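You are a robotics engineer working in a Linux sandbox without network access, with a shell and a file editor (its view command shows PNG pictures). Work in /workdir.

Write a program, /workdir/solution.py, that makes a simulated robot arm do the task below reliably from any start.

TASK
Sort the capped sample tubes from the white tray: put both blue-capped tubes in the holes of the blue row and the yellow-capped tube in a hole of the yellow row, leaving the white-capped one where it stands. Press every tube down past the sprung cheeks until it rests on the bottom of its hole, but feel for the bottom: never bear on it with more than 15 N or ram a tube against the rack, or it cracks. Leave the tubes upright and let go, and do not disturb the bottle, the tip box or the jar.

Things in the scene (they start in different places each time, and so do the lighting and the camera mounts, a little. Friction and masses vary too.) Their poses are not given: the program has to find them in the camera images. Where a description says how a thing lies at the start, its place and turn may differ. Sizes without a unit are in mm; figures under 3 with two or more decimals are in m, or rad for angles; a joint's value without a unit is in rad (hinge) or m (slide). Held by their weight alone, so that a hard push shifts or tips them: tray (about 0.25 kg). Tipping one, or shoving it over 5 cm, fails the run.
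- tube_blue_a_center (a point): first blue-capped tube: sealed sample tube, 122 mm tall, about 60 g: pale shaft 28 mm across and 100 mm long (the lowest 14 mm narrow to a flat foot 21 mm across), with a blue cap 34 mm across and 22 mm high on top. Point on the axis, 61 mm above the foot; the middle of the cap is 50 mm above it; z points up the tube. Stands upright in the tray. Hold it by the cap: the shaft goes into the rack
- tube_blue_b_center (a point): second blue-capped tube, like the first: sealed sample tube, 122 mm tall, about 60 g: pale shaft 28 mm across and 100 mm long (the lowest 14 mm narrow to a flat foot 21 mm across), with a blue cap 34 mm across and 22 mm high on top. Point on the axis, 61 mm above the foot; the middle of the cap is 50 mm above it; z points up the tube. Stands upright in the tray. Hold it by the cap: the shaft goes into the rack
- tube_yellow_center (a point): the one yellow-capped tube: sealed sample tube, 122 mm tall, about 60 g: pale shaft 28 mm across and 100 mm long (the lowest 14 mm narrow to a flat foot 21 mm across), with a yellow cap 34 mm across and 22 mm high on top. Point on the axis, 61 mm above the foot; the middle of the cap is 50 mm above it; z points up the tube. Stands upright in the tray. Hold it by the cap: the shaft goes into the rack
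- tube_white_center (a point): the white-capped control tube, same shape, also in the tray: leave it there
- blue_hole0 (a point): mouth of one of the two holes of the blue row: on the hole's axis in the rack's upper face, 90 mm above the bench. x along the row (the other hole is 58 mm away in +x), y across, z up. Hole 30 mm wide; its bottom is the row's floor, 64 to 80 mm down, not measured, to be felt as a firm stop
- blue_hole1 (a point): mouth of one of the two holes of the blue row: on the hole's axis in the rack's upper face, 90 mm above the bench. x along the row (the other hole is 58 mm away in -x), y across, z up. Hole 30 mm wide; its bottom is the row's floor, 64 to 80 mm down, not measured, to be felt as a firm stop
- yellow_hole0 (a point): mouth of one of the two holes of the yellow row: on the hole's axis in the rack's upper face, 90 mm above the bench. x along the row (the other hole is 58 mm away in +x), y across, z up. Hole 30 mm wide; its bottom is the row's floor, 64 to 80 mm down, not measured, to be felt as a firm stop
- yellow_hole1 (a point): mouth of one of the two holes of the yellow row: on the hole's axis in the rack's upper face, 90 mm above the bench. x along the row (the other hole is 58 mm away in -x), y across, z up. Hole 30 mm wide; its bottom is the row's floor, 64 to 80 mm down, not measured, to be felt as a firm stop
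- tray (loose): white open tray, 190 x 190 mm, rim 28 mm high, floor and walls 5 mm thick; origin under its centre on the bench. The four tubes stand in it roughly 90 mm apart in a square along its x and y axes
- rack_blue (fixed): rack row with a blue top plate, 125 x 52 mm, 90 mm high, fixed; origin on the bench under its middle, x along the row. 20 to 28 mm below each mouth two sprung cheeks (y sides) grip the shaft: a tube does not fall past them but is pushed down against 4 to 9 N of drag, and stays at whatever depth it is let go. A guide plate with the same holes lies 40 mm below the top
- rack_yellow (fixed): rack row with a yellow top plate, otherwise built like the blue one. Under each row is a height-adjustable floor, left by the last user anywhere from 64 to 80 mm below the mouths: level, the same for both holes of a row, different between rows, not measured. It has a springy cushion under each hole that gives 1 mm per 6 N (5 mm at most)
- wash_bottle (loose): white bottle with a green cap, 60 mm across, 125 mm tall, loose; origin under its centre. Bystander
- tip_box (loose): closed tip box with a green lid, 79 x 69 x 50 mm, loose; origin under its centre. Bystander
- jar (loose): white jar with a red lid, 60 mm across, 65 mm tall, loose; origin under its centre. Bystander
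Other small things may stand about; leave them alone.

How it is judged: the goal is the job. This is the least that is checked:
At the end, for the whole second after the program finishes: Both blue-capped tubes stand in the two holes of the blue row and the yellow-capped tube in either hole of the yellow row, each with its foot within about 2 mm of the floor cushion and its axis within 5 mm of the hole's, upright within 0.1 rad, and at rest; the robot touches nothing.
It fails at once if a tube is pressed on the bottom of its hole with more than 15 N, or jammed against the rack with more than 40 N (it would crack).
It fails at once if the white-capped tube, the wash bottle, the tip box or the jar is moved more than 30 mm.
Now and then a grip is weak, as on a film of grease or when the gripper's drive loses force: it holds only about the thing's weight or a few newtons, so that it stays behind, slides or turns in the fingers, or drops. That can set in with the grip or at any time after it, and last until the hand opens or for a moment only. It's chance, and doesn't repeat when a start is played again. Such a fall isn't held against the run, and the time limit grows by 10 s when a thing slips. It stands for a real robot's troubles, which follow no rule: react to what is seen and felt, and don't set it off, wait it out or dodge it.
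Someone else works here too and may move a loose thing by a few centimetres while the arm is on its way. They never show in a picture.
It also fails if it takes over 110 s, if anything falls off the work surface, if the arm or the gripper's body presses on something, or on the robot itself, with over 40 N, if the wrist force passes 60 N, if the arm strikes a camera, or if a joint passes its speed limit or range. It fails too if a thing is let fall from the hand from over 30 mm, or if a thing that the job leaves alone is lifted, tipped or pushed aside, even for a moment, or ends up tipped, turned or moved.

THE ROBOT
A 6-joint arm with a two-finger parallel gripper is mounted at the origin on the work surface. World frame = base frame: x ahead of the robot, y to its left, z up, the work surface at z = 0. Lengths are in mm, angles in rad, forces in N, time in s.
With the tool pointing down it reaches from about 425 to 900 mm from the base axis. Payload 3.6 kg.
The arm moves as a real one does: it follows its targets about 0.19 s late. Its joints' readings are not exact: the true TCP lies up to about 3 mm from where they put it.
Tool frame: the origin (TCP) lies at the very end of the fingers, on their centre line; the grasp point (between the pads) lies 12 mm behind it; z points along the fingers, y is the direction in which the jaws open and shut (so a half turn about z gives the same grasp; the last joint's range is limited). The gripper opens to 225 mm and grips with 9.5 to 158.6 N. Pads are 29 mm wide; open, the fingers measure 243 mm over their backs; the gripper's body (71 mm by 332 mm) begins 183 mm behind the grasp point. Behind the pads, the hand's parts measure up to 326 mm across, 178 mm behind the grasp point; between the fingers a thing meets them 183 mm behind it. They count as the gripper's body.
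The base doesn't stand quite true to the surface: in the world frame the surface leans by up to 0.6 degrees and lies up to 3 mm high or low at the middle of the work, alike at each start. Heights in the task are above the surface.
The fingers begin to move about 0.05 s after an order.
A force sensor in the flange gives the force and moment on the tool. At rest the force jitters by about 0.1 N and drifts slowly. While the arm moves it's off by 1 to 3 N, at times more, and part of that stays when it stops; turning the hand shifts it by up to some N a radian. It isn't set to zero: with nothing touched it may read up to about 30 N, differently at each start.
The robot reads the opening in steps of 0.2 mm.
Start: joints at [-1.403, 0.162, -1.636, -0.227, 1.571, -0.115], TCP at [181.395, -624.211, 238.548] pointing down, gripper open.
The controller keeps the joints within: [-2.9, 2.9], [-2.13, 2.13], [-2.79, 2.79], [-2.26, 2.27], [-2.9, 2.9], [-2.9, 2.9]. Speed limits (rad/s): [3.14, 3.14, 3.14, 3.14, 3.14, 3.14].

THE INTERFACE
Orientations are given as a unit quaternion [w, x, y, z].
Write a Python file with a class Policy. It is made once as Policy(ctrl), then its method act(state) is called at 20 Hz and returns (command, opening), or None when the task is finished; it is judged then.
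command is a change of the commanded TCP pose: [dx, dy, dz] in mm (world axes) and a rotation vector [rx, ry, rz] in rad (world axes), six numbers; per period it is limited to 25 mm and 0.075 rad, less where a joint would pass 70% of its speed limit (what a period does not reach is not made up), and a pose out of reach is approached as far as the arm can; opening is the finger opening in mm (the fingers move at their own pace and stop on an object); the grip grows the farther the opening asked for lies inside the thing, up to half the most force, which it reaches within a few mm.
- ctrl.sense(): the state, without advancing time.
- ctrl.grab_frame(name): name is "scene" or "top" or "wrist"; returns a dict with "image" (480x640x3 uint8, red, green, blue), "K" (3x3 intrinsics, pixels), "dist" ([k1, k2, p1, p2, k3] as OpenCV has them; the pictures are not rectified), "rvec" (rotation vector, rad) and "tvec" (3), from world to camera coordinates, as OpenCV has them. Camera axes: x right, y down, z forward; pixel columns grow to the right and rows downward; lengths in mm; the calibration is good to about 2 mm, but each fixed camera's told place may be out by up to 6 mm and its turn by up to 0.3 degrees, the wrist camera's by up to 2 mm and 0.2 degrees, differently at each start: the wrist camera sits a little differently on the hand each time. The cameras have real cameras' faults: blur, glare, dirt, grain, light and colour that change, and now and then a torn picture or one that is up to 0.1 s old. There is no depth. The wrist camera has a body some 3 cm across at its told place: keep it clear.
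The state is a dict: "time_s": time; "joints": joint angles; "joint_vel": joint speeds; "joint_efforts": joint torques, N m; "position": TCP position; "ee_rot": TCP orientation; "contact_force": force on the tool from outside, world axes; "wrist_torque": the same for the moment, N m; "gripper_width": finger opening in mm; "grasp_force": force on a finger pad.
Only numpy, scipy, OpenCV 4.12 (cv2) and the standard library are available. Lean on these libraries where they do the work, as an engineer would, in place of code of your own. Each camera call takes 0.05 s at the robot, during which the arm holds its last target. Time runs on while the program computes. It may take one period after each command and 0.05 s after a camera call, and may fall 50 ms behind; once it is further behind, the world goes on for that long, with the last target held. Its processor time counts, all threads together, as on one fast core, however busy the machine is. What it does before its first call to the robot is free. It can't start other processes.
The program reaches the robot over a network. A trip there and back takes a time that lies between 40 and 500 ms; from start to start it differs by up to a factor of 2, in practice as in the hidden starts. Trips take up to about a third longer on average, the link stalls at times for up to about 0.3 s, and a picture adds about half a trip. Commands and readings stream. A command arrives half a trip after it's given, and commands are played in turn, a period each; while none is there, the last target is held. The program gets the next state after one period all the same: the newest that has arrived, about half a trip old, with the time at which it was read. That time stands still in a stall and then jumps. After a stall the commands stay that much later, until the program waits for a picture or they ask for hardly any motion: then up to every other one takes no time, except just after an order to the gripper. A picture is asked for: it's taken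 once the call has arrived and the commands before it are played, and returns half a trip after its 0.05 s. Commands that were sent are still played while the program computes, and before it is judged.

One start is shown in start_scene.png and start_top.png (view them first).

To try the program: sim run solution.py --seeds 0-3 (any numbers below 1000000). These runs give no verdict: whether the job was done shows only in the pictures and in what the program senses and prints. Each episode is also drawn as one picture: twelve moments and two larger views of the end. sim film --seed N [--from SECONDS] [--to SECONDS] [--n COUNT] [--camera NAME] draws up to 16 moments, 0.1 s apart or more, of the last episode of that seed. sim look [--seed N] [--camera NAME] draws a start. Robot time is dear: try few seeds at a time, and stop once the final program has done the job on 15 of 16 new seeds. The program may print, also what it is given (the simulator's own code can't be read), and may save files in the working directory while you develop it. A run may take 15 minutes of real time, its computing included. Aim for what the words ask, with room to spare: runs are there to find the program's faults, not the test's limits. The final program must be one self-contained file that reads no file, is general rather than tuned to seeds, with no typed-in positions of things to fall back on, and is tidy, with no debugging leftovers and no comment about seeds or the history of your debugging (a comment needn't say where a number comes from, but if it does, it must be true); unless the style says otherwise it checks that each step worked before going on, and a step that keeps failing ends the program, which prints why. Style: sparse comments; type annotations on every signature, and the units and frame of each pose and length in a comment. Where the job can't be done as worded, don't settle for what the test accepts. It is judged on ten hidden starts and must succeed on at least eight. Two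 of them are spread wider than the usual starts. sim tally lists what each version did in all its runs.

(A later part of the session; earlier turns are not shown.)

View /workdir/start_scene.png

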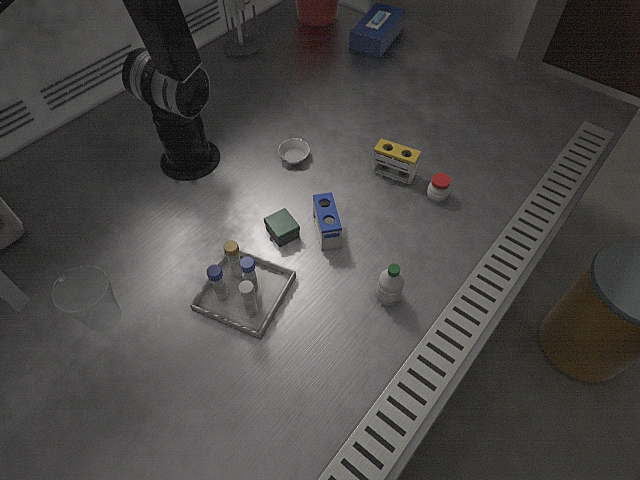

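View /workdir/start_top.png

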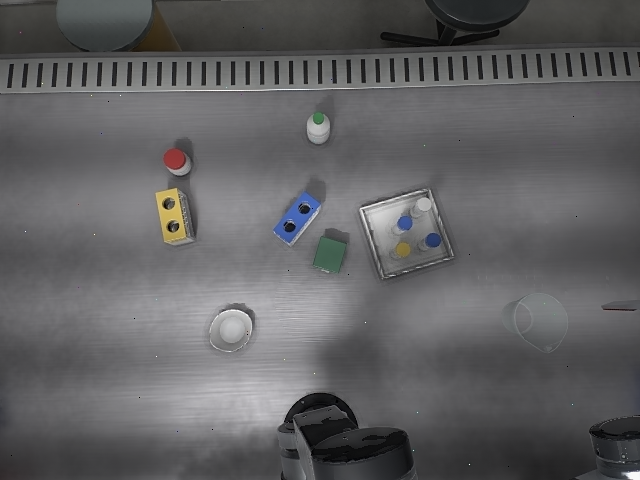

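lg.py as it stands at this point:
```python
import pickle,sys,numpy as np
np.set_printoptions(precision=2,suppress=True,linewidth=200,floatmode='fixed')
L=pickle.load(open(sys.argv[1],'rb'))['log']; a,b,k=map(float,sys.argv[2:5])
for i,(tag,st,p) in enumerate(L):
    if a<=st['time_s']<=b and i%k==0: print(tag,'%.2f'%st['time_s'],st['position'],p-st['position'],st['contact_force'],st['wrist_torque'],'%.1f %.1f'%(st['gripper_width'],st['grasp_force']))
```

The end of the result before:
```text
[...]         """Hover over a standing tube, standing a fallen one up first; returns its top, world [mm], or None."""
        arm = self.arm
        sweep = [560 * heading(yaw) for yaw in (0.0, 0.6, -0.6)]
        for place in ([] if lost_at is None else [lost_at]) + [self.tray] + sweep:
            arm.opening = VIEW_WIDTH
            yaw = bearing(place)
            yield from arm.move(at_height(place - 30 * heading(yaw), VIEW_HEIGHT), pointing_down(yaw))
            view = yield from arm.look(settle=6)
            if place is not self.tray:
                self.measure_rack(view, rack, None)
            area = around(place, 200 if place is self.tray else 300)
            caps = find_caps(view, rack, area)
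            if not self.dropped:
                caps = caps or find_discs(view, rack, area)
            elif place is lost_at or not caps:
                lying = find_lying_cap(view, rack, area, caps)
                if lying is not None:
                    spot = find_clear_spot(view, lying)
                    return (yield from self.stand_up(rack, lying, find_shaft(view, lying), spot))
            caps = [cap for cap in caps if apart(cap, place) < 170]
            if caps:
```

```bash
cd /workdir && python3 an.py d/r_221406_479.pkl g g.png; python3 -c "
import pickle
for f in ['d/r_221406_479.pkl','d/r_221531_207.pkl','d/r_221531_104.pkl']:
    print(f)
    for m in pickle.load(open(f,'rb'))['msgs']: print('  %.1f %s'%m)
"; python3 an.py d/r_221406_479.pkl p | head -80
```

View /workdir/g.png

```text
d/r_221406_479.pkl
  6.3 poor grip (9 N), gripping again
  28.5 bottom felt 81.6 mm down, after 3.1 N of drag
  29.9 blue tube seated
  42.9 the blue tube slipped out of the hand
  47.5 the cap slides in the fingers, gripping again
  60.3 bottom felt 94.1 mm down, after 3.0 N of drag
  61.6 blue tube seated
  77.6 the cap slides in the fingers, gripping again
  93.4 bottom felt 81.2 mm down, after 9.3 N of drag
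  94.7 yellow tube seated
  94.7 all three tubes are seated
d/r_221531_207.pkl
  25.0 bottom felt 77.6 mm down, after 3.3 N of drag
  26.3 blue tube seated
  39.2 the tube is blocked, lining it up again
  47.0 stopped: the blue tube cannot be lined up with its hole
d/r_221531_104.pkl
  10.1 the blue tube slipped out of the hand
  12.6 standing up a fallen blue tube
  40.3 the blue tube is no longer where it was
  43.5 standing up a fallen blue tube
  79.6 the tube has slid 4 mm in the fingers
  94.1 bottom felt 72.0 mm down, after 2.6 N of drag
  95.4 blue tube seated
  101.1 poor grip (14 N), gripping again
0.2 /find_tube/move
2.3 /find_tube/look
2.5 /find_tube/move
3.8 /grip_cap/look
4.2 /grip_cap/move
4.6 /grip_cap/move_to_height/move
5.3 /grip_cap/grip
5.5 /grip_cap/grip/look
6.0 /grip_cap/release
6.6 /grip_cap/move
7.2 /grip_cap/look
7.7 /grip_cap/move
8.1 /grip_cap/move_to_height/move
8.8 /grip_cap/grip
9.0 /grip_cap/grip/look
9.5 /insert/line_up/lift/move
11.0 /insert/line_up/move
12.4 /insert/line_up/look
12.9 /insert/line_up/hold_above/move
13.9 /insert/line_up/look
14.3 /insert/line_up/hold_above/move
15.0 /insert/come_to_rest
15.6 /insert/press_home/press_home/run
28.5 /insert/press_home/press_home
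28.6 /release
28.9 /move_to_height/move
29.9 /find_tube/move
31.2 /find_tube/look
31.5 /find_tube/move
32.8 /grip_cap/look
33.2 /grip_cap/move
33.5 /grip_cap/move_to_height/move
34.2 /grip_cap/grip
34.5 /grip_cap/grip/look
34.9 /insert/line_up/lift/move
36.5 /insert/line_up/move
37.9 /insert/line_up/look
38.3 /insert/line_up/hold_above/move
39.4 /insert/line_up/look
39.8 /insert/line_up/hold_above/move
40.4 /insert/come_to_rest
41.3 /insert/press_home/press_home/run
42.8 /insert/press_home/press_home
42.9 /press_dropped/release
42.9 /press_dropped/move_to_height/move
43.6 /press_dropped/move
43.8 /press_dropped/look
44.2 /press_dropped/move
45.5 /press_dropped/come_to_rest
46.5 /press_dropped/grip
46.8 /press_dropped/grip/look
47.2 /press_dropped/press_home/press_home/release
47.8 /press_dropped/press_home/press_home/grip
48.0 /press_dropped/press_home/press_home/grip/look
48.5 /press_dropped/press_home/press_home/run
60.3 /press_dropped/press_home/press_home
60.3 /release
60.6 /move_to_height/move
61.6 /find_tube/move
62.9 /find_tube/look
63.2 /find_tube/move
64.4 /grip_cap/look
64.8 /grip_cap/move
65.3 /grip_cap/move_to_height/move
66.0 /grip_cap/grip
66.3 /grip_cap/grip/look
66.7 /insert/line_up/lift/move
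68.3 /insert/line_up/move
69.8 /insert/line_up/look
70.2 /insert/line_up/hold_above/move
71.3 /insert/line_up/look
71.7 /insert/line_up/hold_above/move
72.4 /insert/come_to_rest
73.1 /insert/press_home/press_home/run
77.6 /insert/press_home/press_home/release
78.0 /insert/press_home/press_home/grip
78.2 /insert/press_home/press_home/grip/look
78.7 /insert/press_home/press_home/run
93.4 /insert/press_home/press_home
93.5 /release
```

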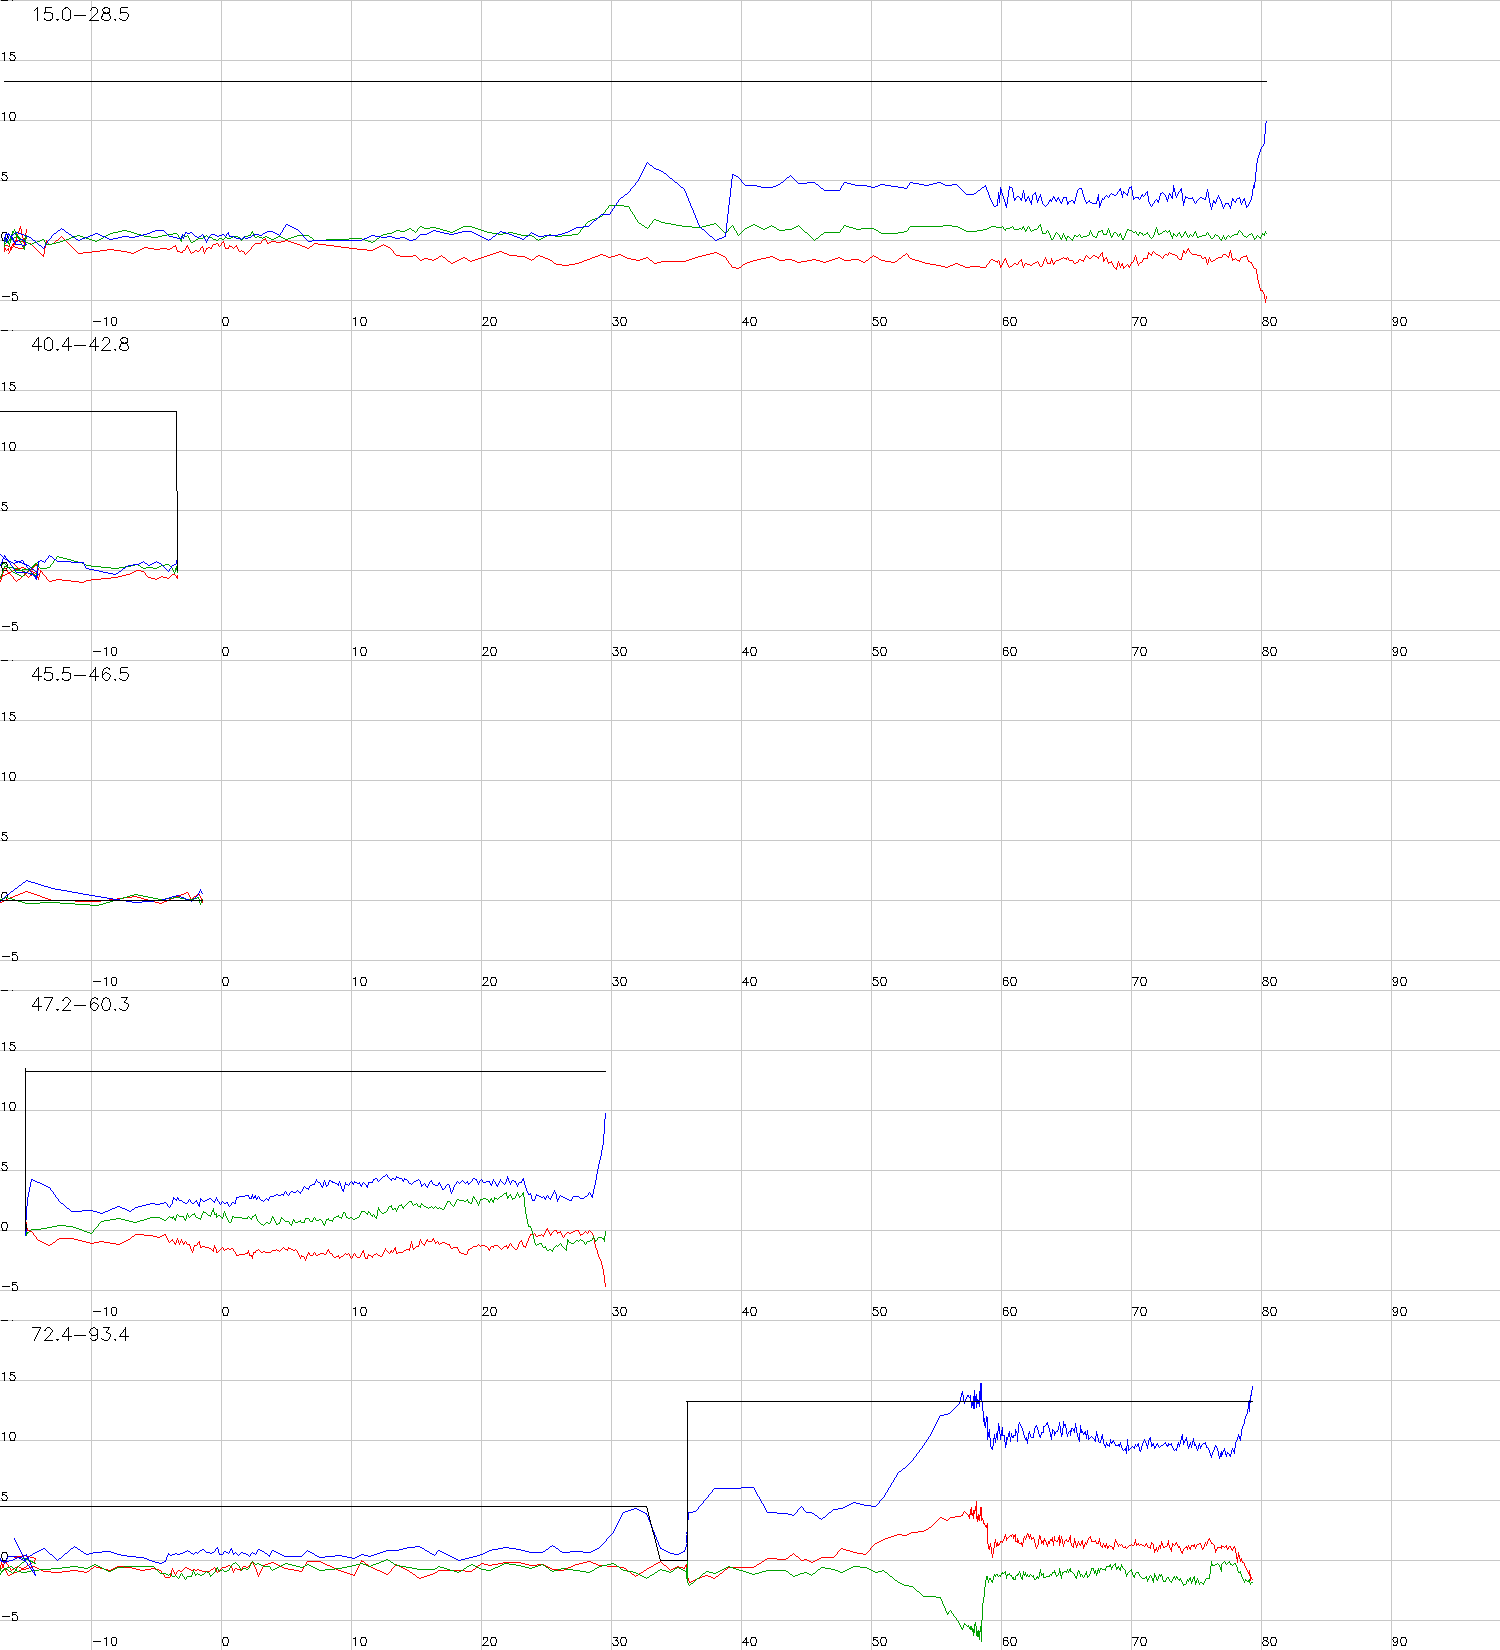

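```bash
cd /workdir && cat weak.py; python3 weak.py d/r_*.pkl 2>&1 | cut -c1-220
```

```bash
cd /workdir && python3 an.py d/r_221531_104.pkl p | sed -n 1,75p; sim film --seed 25 --from 30 --to 42 --n 16
```

```text
import pickle,sys,numpy as np
for fn in sys.argv[1:]:
    D=pickle.load(open(fn,'rb')); L=D['log']; on=None
    for tag,st,p in L:
        w=30.5<st['gripper_width']<34.3 and 0.5<st['grasp_force']<70 and 'release' not in tag
        if w and on is None: on=(st['time_s'],tag,st['position'][2]); fs=[]
        if w: fs.append(st['grasp_force'])
        if not w and on: print(fn,'weak %.2f-%.2f'%(on[0],st['time_s']),on[1],'z %.0f'%on[2],'min %.1f'%min(fs),'then w %.1f f %.0f'%(st['gripper_width'],st['grasp_force'])); on=None
d/r_219830_578.pkl weak 31.53-31.97 /insert/line_up/move z 101 min 27.6 then w 32.5 f 79
d/r_219831_26.pkl weak 35.18-35.25 /pick/grip_cap/grip/look z 102 min 28.7 then w 32.5 f 79
d/r_219831_314.pkl weak 6.83-6.88 /pick/grip_cap/grip/look z 102 min 30.2 then w 32.5 f 79
d/r_219831_581.pkl weak 29.48-29.63 /insert/line_up/move z 164 min 4.1 then w 32.7 f 79
d/r_219903_877.pkl weak 59.93-67.98 /insert/line_up/move z 265 min 16.6 then w 33.2 f 17
d/r_220095_472.pkl weak 9.48-9.53 /move z 272 min 2.9 then w 36.7 f 0
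d/r_220095_472.pkl weak 21.34-21.39 /move z 274 min 31.6 then w 36.0 f 0
d/r_220893_293.pkl weak 5.82-5.86 /grip_cap/grip/look z 102 min 28.5 then w 32.5 f 79
d/r_220893_725.pkl weak 67.36-67.81 /insert/insert/line_up/move_to_height/move z 102 min 29.6 then w 32.5 f 79
d/r_221152_1464.pkl weak 6.81-7.25 /insert/line_up/move_to_height/move z 102 min 29.8 then w 32.5 f 79
d/r_221152_1464.pkl weak 35.47-35.62 /insert/line_up/move z 276 min 5.5 then w 32.7 f 79
d/r_221152_480.pkl weak 6.67-7.17 /insert/line_up/move_to_height/move z 102 min 3.5 then w 32.9 f 88
d/r_221152_625.pkl weak 6.67-7.10 /insert/line_up/move_to_height/move z 102 min 30.3 then w 32.5 f 79
d/r_221235_731.pkl weak 28.43-28.48 /grip_cap/grip/look z 102 min 28.5 then w 32.5 f 79
d/r_221406_479.pkl weak 69.88-77.62 /insert/line_up/look z 272 min 27.0 then w 33.2 f 27
d/r_221406_479.pkl weak 78.62-78.67 /insert/press_home/press_home/grip/look z 149 min 24.1 then w 32.2 f 79
d/r_221531_104.pkl weak 19.76-19.82 /find_tube/stand_up/lay_at/grip_lying/grip/look z 7 min 13.4 then w 32.7 f 79
d/r_221531_104.pkl weak 32.77-32.83 /find_tube/stand_up/move z 94 min 24.9 then w 32.5 f 79
d/r_221531_104.pkl weak 50.71-50.77 /find_tube/stand_up/lay_at/grip_lying/grip/look z 7 min 17.9 then w 32.7 f 79
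d/r_221531_104.pkl weak 100.78-100.83 /grip_cap/grip/look z 102 min 26.4 then w 32.5 f 79
d/r_221531_207.pkl weak 36.20-36.25 /insert/insert/line_up/look z 215 min 31.7 then w 36.0 f 0
```

```text
0.2 /find_tube/move
2.2 /find_tube/look
2.5 /find_tube/move
3.9 /grip_cap/look
4.3 /grip_cap/move
4.7 /grip_cap/move_to_height/move
5.4 /grip_cap/grip
5.7 /grip_cap/grip/look
6.1 /insert/insert/line_up/lift/move
7.7 /insert/insert/line_up/move
9.3 /insert/insert/line_up/look
9.8 /press_dropped/release
10.2 /press_dropped/move_to_height/move
10.2 /press_dropped/move
10.6 /press_dropped/look
11.0 /release
11.4 /move_to_height/move
11.4 /find_tube/move
12.0 /find_tube/look
12.3 /find_tube/stand_up/lay_at/move
14.2 /find_tube/stand_up/lay_at/look
14.6 /find_tube/stand_up/lay_at/move
15.6 /find_tube/stand_up/lay_at
16.1 /find_tube/stand_up/lay_at/grip_lying/move_to_height/move
17.4 /find_tube/stand_up/lay_at/grip_lying/feel_down/come_to_rest
18.1 /find_tube/stand_up/lay_at/grip_lying/feel_down
19.1 /find_tube/stand_up/lay_at/grip_lying/grip
19.4 /find_tube/stand_up/lay_at/grip_lying/grip/look
19.8 /find_tube/stand_up/lay_at/lift/move
21.4 /find_tube/stand_up/lay_at/move
22.4 /find_tube/stand_up/lay_at/move_to_height/move
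23.7 /find_tube/stand_up/lay_at
24.0 /find_tube/stand_up/lay_at/release
24.3 /find_tube/stand_up/move_to_height/move
24.9 /find_tube/stand_up/move
26.2 /find_tube/stand_up/look
26.6 /find_tube/stand_up/move
27.3 /find_tube/stand_up/grip_lying/move_to_height/move
27.9 /find_tube/stand_up/grip_lying/feel_down/come_to_rest
28.5 /find_tube/stand_up/grip_lying/feel_down
29.6 /find_tube/stand_up/grip_lying/grip
29.8 /find_tube/stand_up/grip_lying/grip/look
30.3 /find_tube/stand_up/lift/move
31.5 /find_tube/stand_up/move
34.4 /find_tube/stand_up/feel_down/come_to_rest
35.1 /find_tube/stand_up/feel_down
36.6 /find_tube/stand_up
36.7 /find_tube/stand_up/release
37.1 /find_tube/stand_up/move_to_height/move
37.9 /find_tube/stand_up/move
39.6 /grip_cap/look
40.0 /release
40.4 /move_to_height/move
41.2 /find_tube/move
42.9 /find_tube/look
43.2 /find_tube/stand_up/lay_at/move
45.3 /find_tube/stand_up/lay_at/look
45.7 /find_tube/stand_up/lay_at/move
46.7 /find_tube/stand_up/lay_at
47.2 /find_tube/stand_up/lay_at/grip_lying/move_to_height/move
48.4 /find_tube/stand_up/lay_at/grip_lying/feel_down/come_to_rest
49.0 /find_tube/stand_up/lay_at/grip_lying/feel_down
50.1 /find_tube/stand_up/lay_at/grip_lying/grip
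50.3 /find_tube/stand_up/lay_at/grip_lying/grip/look
50.8 /find_tube/stand_up/lay_at/grip_lying/release
51.5 /find_tube/stand_up/lay_at/grip_lying/grip
51.8 /find_tube/stand_up/lay_at/grip_lying/grip/look
52.2 /find_tube/stand_up/lay_at/lift/move
53.9 /find_tube/stand_up/lay_at/move
54.8 /find_tube/stand_up/lay_at/move_to_height/move
56.1 /find_tube/stand_up/lay_at
56.3 /find_tube/stand_up/lay_at/release
56.7 /find_tube/stand_up/move_to_height/move
57.3 /find_tube/stand_up/move
58.6 /find_tube/stand_up/look
picture: /workdir/pics/part_1_25.png
```

View /workdir/pics/part_1_25.png

```bash
cd /workdir && python3 lg.py d/r_221531_104.pkl 30 38 3 | cut -c1-200; python3 lg.py d/r_219903_877.pkl 59.5 72 6 | cut -c1-220
```

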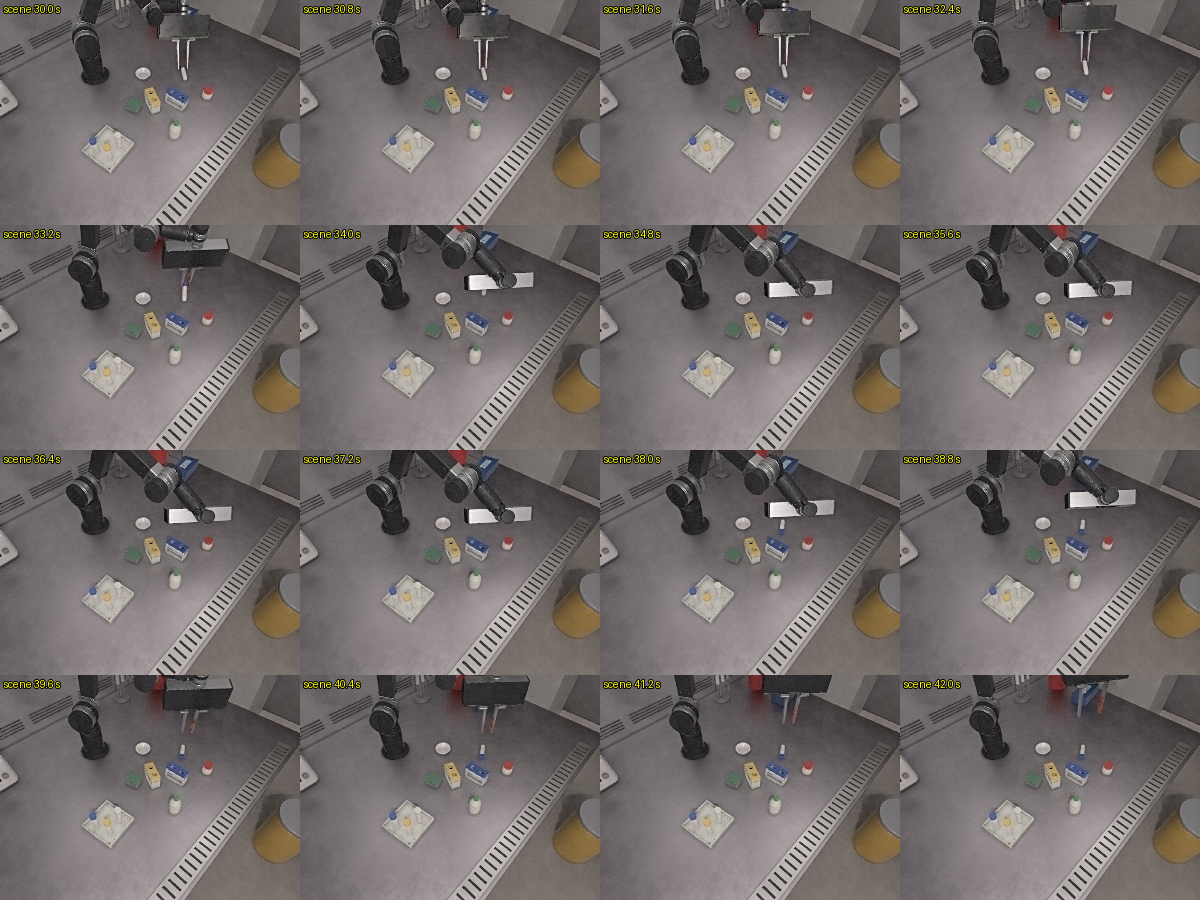

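```text
/find_tube/stand_up/grip_lying/grip/look 30.03 [399.82 446.09  10.79] [-0.16  0.37 -0.67] [ 0.59 -9.79  1.74] [1.68 1.66 0.19] 50.0 0.0
/find_tube/stand_up/grip_lying/grip/look 30.17 [399.83 446.10  10.74] [-0.17  0.35 -0.62] [ 0.88 -9.99  2.56] [1.60 1.67 0.12] 39.6 0.0
/find_tube/stand_up/lift/move 30.68 [399.83 446.11  10.74] [-0.17  0.34  0.53] [ 1.22 -9.42  1.45] [1.67 1.60 0.22] 32.5 79.3
/find_tube/stand_up/lift/move 30.81 [399.83 446.11  10.74] [-0.17  0.35  4.12] [ 1.34 -9.64  1.71] [1.67 1.60 0.21] 32.5 79.3
/find_tube/stand_up/lift/move 30.98 [399.83 446.11  10.74] [-0.18  0.34  7.28] [  0.79 -10.04   1.55] [1.66 1.60 0.20] 32.5 79.3
/find_tube/stand_up/lift/move 31.12 [399.83 446.11  10.74] [-0.18  0.35 27.25] [ 1.48 -9.42  1.43] [1.66 1.61 0.21] 32.5 79.3
/find_tube/stand_up/lift/move 31.19 [399.37 445.25  10.70] [ 0.29  1.20 51.83] [ 0.81 -9.40  1.11] [1.76 1.62 0.25] 32.5 79.3
/find_tube/stand_up/lift/move 31.43 [397.89 442.53  18.58] [ 1.76  3.92 51.42] [  0.27 -10.64   0.74] [1.75 1.83 0.10] 32.5 79.3
/find_tube/stand_up/move 31.58 [398.81 444.25  34.35] [ 0.99  2.08 36.04] [ 2.02 -8.80 -0.05] [1.89 1.82 0.19] 32.5 79.3
/find_tube/stand_up/move 31.68 [399.13 444.84  47.54] [ 1.43  0.84 24.76] [ 1.37 -9.24  0.89] [1.79 1.72 0.19] 32.5 79.3
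/find_tube/stand_up/move 31.88 [399.53 445.56  66.69] [ 2.55 -1.20  9.49] [ 1.78 -9.29  1.00] [1.74 1.70 0.19] 32.5 79.3
/find_tube/stand_up/move 32.01 [399.49 445.66  69.46] [ 4.65 -3.07 11.95] [ 0.13 -9.45 -0.48] [1.86 1.81 0.19] 32.5 79.3
/find_tube/stand_up/move 32.17 [401.10 446.99  73.57] [ 5.19 -6.26 13.31] [ 0.88 -9.06 -0.09] [1.85 1.70 0.23] 32.5 79.3
/find_tube/stand_up/move 32.33 [402.75 445.68  77.19] [ 5.69 -6.79 15.16] [ 0.57 -9.08 -0.67] [1.62 1.57 0.18] 32.5 79.3
/find_tube/stand_up/move 32.48 [404.89 443.67  81.81] [ 5.71 -6.64 16.01] [ 1.25 -8.87  1.08] [1.29 1.16 0.15] 32.5 79.3
/find_tube/stand_up/move 32.63 [407.23 441.66  87.09] [ 5.51 -6.48 16.20] [ -0.70 -10.50   0.61] [0.92 0.86 0.12] 32.5 79.3
/find_tube/stand_up/move 32.77 [411.15 441.75  93.57] [ 3.74 -8.42 15.20] [ 1.75 -9.34  2.77] [0.69 0.26 0.15] 32.9 24.9
/find_tube/stand_up/move 32.92 [409.70 436.53  94.80] [ 7.35 -5.05 19.44] [ -0.12 -10.64  -0.25] [0.18 0.17 0.09] 32.2 79.3
/find_tube/stand_up/move 33.08 [411.55 434.26 100.31] [ 7.65 -4.64 19.40] [ 2.37 -9.17  2.45] [-0.13 -0.37  0.07] 32.2 79.3
/find_tube/stand_up/move 33.23 [414.06 432.89 108.11] [ 7.28 -5.12 17.06] [ 0.04 -8.54  1.19] [-0.44 -0.65  0.08] 32.2 79.3
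/find_tube/stand_up/move 33.38 [416.86 431.48 115.55] [ 6.41 -5.37 14.53] [ 0.66 -9.91  0.01] [-0.80 -1.06  0.04] 32.2 79.3
/find_tube/stand_up/move 33.52 [418.91 429.56 120.97] [ 5.64 -4.55 12.35] [ 1.12 -9.06  0.80] [-1.15 -1.43  0.02] 32.2 79.3
/find_tube/stand_up/move 33.67 [421.02 427.68 126.31] [ 4.04 -3.11  8.32] [  0.93 -10.08   0.30] [-1.47 -1.77  0.02] 32.2 79.3
/find_tube/stand_up/move 33.81 [422.85 426.05 130.76] [ 2.27 -1.53  3.75] [ 1.69 -9.66  0.20] [-1.77 -2.07 -0.01] 32.2 79.3
/find_tube/stand_up/move 33.98 [424.75 424.51 135.14] [ 0.37  0.02 -6.38] [ 1.93 -9.17 -0.14] [-2.00 -2.30 -0.02] 32.2 79.3
/find_tube/stand_up/move 34.11 [425.67 423.91 137.21] [ -0.55   0.62 -19.44] [ 0.87 -9.11 -0.78] [-2.08 -2.38 -0.02] 32.2 79.3
/find_tube/stand_up/move 34.27 [425.83 424.06 136.98] [ -0.72   0.47 -24.96] [ 1.51 -9.23  0.80] [-2.03 -2.30 -0.02] 32.2 79.3
/find_tube/stand_up/feel_down/come_to_rest 34.43 [425.21 424.17 132.13] [ -0.10   0.36 -20.37] [-2.10 -9.67 -1.09] [-2.16 -2.24  0.16] 32.2 79.3
/find_tube/stand_up/feel_down/come_to_rest 34.58 [427.32 424.77 123.35] [ -2.21  -0.24 -11.58] [ 1.51 -9.02  0.30] [-2.06 -2.37 -0.05] 32.2 79.3
/find_tube/stand_up/feel_down/come_to_rest 34.72 [425.97 424.45 116.02] [-0.86  0.07 -4.25] [ 0.27 -9.30  0.05] [-2.12 -2.42 -0.01] 32.2 79.3
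/find_tube/stand_up/feel_down/come_to_rest 34.88 [425.49 424.33 113.12] [-0.37  0.20 -1.35] [ 0.99 -9.54  0.66] [-2.07 -2.36 -0.02] 32.2 79.3
/find_tube/stand_up/feel_down/come_to_rest 35.02 [425.35 424.28 112.60] [-0.24  0.24 -0.84] [ 0.88 -9.62  0.23] [-2.06 -2.36 -0.02] 32.2 79.3
/find_tube/stand_up/feel_down 35.16 [425.27 424.26 112.44] [-0.15  0.27 -2.47] [ 0.97 -9.27  0.54] [-2.06 -2.35 -0.03] 32.2 79.3
/find_tube/stand_up/feel_down 35.33 [425.21 424.24 112.34] [-0.09  0.29 -3.35] [ 0.76 -9.29  0.51] [-2.04 -2.34 -0.01] 32.2 79.3
/find_tube/stand_up/feel_down 35.48 [425.22 424.24 111.78] [-0.11  0.28 -3.26] [ 0.84 -9.27  0.61] [-2.04 -2.34 -0.03] 32.2 79.3
/find_tube/stand_up/feel_down 35.63 [425.15 424.23 110.41] [-0.03  0.30 -2.99] [ 0.57 -9.06  0.28] [-2.07 -2.36 -0.02] 32.2 79.3
/find_tube/stand_up/feel_down 35.77 [425.13 424.23 109.66] [-0.02  0.30 -3.23] [ 0.78 -9.59  0.39] [-2.05 -2.35 -0.02] 32.2 79.3
/find_tube/stand_up/feel_down 35.91 [425.17 424.23 109.05] [-0.06  0.29 -3.31] [ 0.86 -9.05  0.27] [-2.05 -2.36 -0.01] 32.2 79.3
/find_tube/stand_up/feel_down 36.03 [425.18 424.23 108.21] [-0.06  0.29 -3.32] [ 1.27 -9.57  0.21] [-2.05 -2.34 -0.03] 32.2 79.3
/find_tube/stand_up/feel_down 36.03 [425.18 424.23 108.21] [-0.06  0.29 -3.48] [ 1.27 -9.57  0.21] [-2.05 -2.34 -0.03] 32.2 79.3
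/find_tube/stand_up/feel_down 36.28 [425.15 424.23 106.68] [-0.04  0.30 -3.26] [ 0.54 -9.40 -0.09] [-2.05 -2.34 -0.04] 32.2 79.3
/find_tube/stand_up/feel_down 36.52 [425.30 424.36 106.28] [-0.18  0.17  0.00] [  0.19 -10.62   5.24] [-1.37 -1.18  0.23] 32.2 79.3
/find_tube/stand_up 36.66 [425.57 424.82 106.15] [-0.46 -0.29  0.13] [ -0.29 -11.16  11.58] [-0.52  0.33  0.60] 32.2 79.3
/find_tube/stand_up/release 36.83 [426.19 425.69 105.99] [-1.08 -1.17  0.29] [ -0.53 -12.48  20.57] [0.80 2.33 0.94] 32.2 79.3
/find_tube/stand_up/release 36.98 [426.28 425.80 106.00] [-1.16 -1.27  0.28] [ -0.25 -11.79  18.20] [0.70 1.62 0.58] 32.2 79.3
/find_tube/stand_up/move_to_height/move 37.12 [426.19 425.69 105.86] [-1.07 -1.16  1.31] [ 0.77 -9.41  0.53] [-1.96 -2.20 -0.00] 44.8 0.0
/find_tube/stand_up/move_to_height/move 37.27 [425.18 425.09 105.58] [-0.06 -0.56  9.19] [ 0.12 -9.00  0.40] [-1.94 -2.19  0.00] 49.8 0.0
/find_tube/stand_up/move_to_height/move 37.42 [424.18 424.44 105.26] [ 0.94  0.09 25.34] [ 0.73 -8.63  1.56] [-1.90 -2.17 -0.02] 50.0 0.0
/find_tube/stand_up/move_to_height/move 37.58 [422.09 423.69 105.72] [ 3.02  0.83 42.22] [ 0.47 -8.99 -0.90] [-2.06 -2.29  0.04] 50.0 0.0
/find_tube/stand_up/move_to_height/move 37.73 [423.30 423.89 115.05] [ 1.81  0.63 43.53] [ 0.22 -8.37  0.17] [-1.93 -2.26 -0.02] 50.0 0.0
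/find_tube/stand_up/move_to_height/move 37.88 [424.73 424.19 132.49] [ 0.39  0.33 28.51] [-0.13 -8.67  1.61] [-1.89 -2.18 -0.03] 50.0 0.0
/find_tube/stand_up/move 37.98 [425.16 424.29 142.83] [-0.00  0.19 18.02] [ 2.00 -9.03  1.23] [-1.83 -2.13 -0.02] 50.0 0.0
/insert/line_up/move 59.79 [ 419.06 -302.91  258.93] [ 0.24 17.53 11.07] [-7.15  5.38 -5.80] [-0.03  0.02  0.04] 32.5 79.3
/insert/line_up/move 60.09 [ 421.30 -293.55  271.72] [-5.28 81.16 -1.72] [-6.92  2.86 -3.54] [-0.27  0.00  0.04] 33.2 16.7
/insert/line_up/move 60.38 [ 418.82 -236.75  272.02] [ -8.24 144.90  -2.02] [-6.08  3.74 -6.08] [-0.23  0.03  0.03] 33.2 16.6
/insert/line_up/move 60.68 [ 415.32 -128.39  272.35] [-10.67 168.09  -2.35] [-6.08  4.99 -7.21] [-0.10  0.05  0.05] 33.2 16.6
/insert/line_up/move 60.99 [409.71   5.48 272.09] [ -9.57 134.26  -2.09] [-7.29  6.64 -8.68] [0.08 0.08 0.06] 33.2 16.6
/insert/line_up/move 61.27 [396.72 109.59 267.29] [ 1.44 73.99  2.71] [-8.36  7.35 -9.49] [0.20 0.13 0.06] 33.2 16.6
/insert/line_up/look 61.58 [392.73 172.00 267.42] [ 5.26 15.51  2.58] [-7.20  8.33 -6.72] [0.19 0.15 0.07] 33.2 16.6
/insert/line_up/look 61.89 [396.37 186.53 269.25] [1.62 0.98 0.75] [-6.79  6.47 -6.32] [0.02 0.05 0.06] 33.2 16.6
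/insert/line_up/hold_above/move 62.46 [397.80 187.64 269.72] [  4.55   1.69 -40.11] [-7.01  5.89 -6.80] [-0.03  0.13  0.08] 33.2 16.6
/insert/line_up/look 62.76 [404.81 190.05 245.57] [  0.64   0.58 -44.65] [-6.69  6.91 -6.68] [-0.04  0.10  0.07] 33.2 16.6
/insert/line_up/look 63.05 [407.52 191.33 207.38] [-2.07 -0.70 -6.47] [-7.20  5.59 -7.74] [-0.00  0.05  0.06] 33.2 16.6
/insert/resting_force 63.60 [405.37 190.80 200.92] [-0.25  0.19  0.02] [-6.91  6.73 -6.65] [-0.02  0.07  0.08] 33.2 16.6
/insert/press_home/run 63.98 [405.18 192.41 200.65] [-0.06 -1.41 -0.91] [-6.91  5.61 -6.17] [-0.05  0.06  0.06] 33.2 16.6
/insert/press_home/run 64.28 [404.55 191.27 199.60] [ 0.57 -0.27 -6.06] [-6.61  5.99 -6.54] [-0.07  0.01  0.07] 33.2 16.6
/insert/press_home/run 64.57 [404.63 191.00 195.64] [ 0.49 -0.00 -7.64] [-6.29  6.59 -7.43] [-0.06  0.03  0.07] 33.2 16.6
/insert/press_home/run 64.87 [404.73 191.01 189.26] [ 0.39 -0.01 -1.90] [-7.59  5.71 -6.23] [-0.06  0.04  0.07] 33.2 16.6
/insert/press_home/run 65.18 [404.86 191.04 187.26] [ 0.26 -0.04 -1.83] [-6.82  5.97 -6.22] [-0.07  0.03  0.08] 33.2 16.6
/insert/press_home/run 65.48 [404.85 191.04 185.59] [ 0.27 -0.04 -1.67] [-6.97  5.54 -5.90] [-0.06  0.02  0.07] 33.2 16.6
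/insert/press_home/run 65.78 [404.81 191.29 184.24] [ 0.31 -0.29 -1.73] [-6.72  5.72 -6.60] [-0.04  0.04  0.06] 33.2 16.6
/insert/press_home/run 66.08 [404.80 191.29 182.66] [ 0.32 -0.29 -1.74] [-7.25  5.99 -6.34] [-0.06  0.03  0.06] 33.2 16.6
/insert/press_home/run 66.38 [404.80 191.29 181.14] [ 0.32 -0.29 -4.49] [-6.94  5.70 -6.11] [-0.07  0.02  0.07] 33.2 16.6
/insert/press_home/run 66.68 [404.84 191.30 177.97] [ 0.29 -0.30 -7.91] [-6.29  6.13 -6.75] [-0.06  0.03  0.09] 33.2 16.6
/insert/press_home/run 66.98 [404.79 191.29 171.67] [ 0.33 -0.29 -7.41] [-6.83  6.04 -6.05] [-0.07  0.04  0.07] 33.2 16.6
/insert/press_home/run 67.28 [404.82 191.29 165.71] [ 0.30 -0.30 -7.97] [-7.04  6.28 -5.95] [-0.08  0.03  0.07] 33.2 16.6
/insert/press_home/run 67.58 [404.80 191.29 159.33] [ 0.32 -0.29 -7.78] [-7.14  5.98 -6.15] [-0.07  0.01  0.06] 33.2 16.6
/insert/press_home/run 67.88 [404.88 191.31 153.39] [ 0.24 -0.32 -8.00] [-6.81  5.52 -4.33] [-0.17  0.09  0.08] 33.2 16.6
/insert/press_home/release 68.18 [404.99 191.33 147.61] [ 0.13 -0.34  4.72] [-7.38  5.58 -9.73] [-0.22  0.06  0.06] 32.2 79.4
/insert/press_home/grip 68.47 [402.23 190.60 146.92] [2.89 0.39 5.40] [-6.86  5.99 -6.19] [-0.07  0.01  0.06] 49.8 0.0
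/insert/press_home/grip/look 68.76 [404.36 191.17 151.09] [ 0.76 -0.18  1.24] [-7.09  6.38 -6.66] [-0.06  0.02  0.08] 50.0 0.0
/insert/press_home/release 69.37 [404.87 191.04 152.06] [-0.02 -0.00 -0.02] [-6.72  5.93 -6.39] [-0.11  0.05  0.07] 33.9 1.2
/insert/press_home/grip 69.66 [404.90 191.05 152.09] [-0.05 -0.01 -0.06] [-6.49  5.85 -6.33] [-0.09  0.01  0.07] 44.3 0.0
/insert/press_home/grip/look 69.96 [404.90 191.05 152.09] [-0.05 -0.01 -0.05] [-6.61  5.50 -6.25] [-0.07  0.04  0.06] 50.0 0.0
/insert/press_home/grip/look 70.24 [404.90 191.04 152.10] [-0.06 -0.01 -0.06] [-6.95  5.27 -5.10] [-0.21  0.08  0.04] 32.5 79.4
/insert/press_home/run 70.83 [404.90 191.05 152.09] [ 0.00 -0.00 -4.10] [-6.75  5.82 -5.80] [-0.16  0.07  0.05] 32.5 79.3
/insert/press_home/run 71.12 [405.92 191.04 152.68] [-1.04 -0.02 -9.13] [-9.54  3.79 -6.33] [-1.30  1.10  0.08] 32.5 79.3
/insert/press_home/run 71.43 [406.88 190.95 148.70] [-2.37 -0.16 -8.10] [-12.01   3.86  -4.70] [-0.95  1.98  0.05] 32.5 79.3
/insert/press_home/run 71.72 [406.61 190.90 145.04] [-2.37 -0.23 -8.36] [-10.69   4.85   0.31] [-0.31  1.55  0.08] 32.5 79.3
```

```bash
cd /workdir && cat > mv.py <<'E'
import pickle,sys,numpy as np
np.set_printoptions(precision=0,suppress=True,linewidth=200)
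for fn in sys.argv[1:]:
    D=pickle.load(open(fn,'rb')); print(fn)
    by={}
    for i,n,r in D['notes']:
        if n in('find_discs',) and len(r): by.setdefault(i,[]).extend(r)
    known=[]
    for i in sorted(by):
        t=D['frames'][i]['tag']; ds=[]
        pts=np.unique(np.round(np.array(by[i])[:,:2]),axis=0)
        if known:
            ds=[int(min(np.linalg.norm(p-k) for k in known)) for p in pts]
            if max(ds)>12: print('   ',t,ds)
        else: known=list(pts)
E
python3 mv.py d/r_22115*.pkl d/r_2212*.pkl d/r_2214*.pkl d/r_2215*.pkl d/r_2208*.pkl
```

```text
d/r_221152_1464.pkl
d/r_221152_480.pkl
d/r_221152_625.pkl
d/r_221152_648.pkl
d/r_221229_1249.pkl
d/r_221235_731.pkl
d/r_221406_479.pkl
d/r_221531_104.pkl
    wrist 12.6 [569]
    wrist 14.9 [576]
    wrist 43.5 [628]
    wrist 46.0 [629]
    wrist 73.3 [764]
d/r_221531_207.pkl
d/r_221532_1520.pkl
    wrist 13.5 [562]
    wrist 40.9 [547]
d/r_220893_249.pkl
d/r_220893_293.pkl
d/r_220893_725.pkl
```

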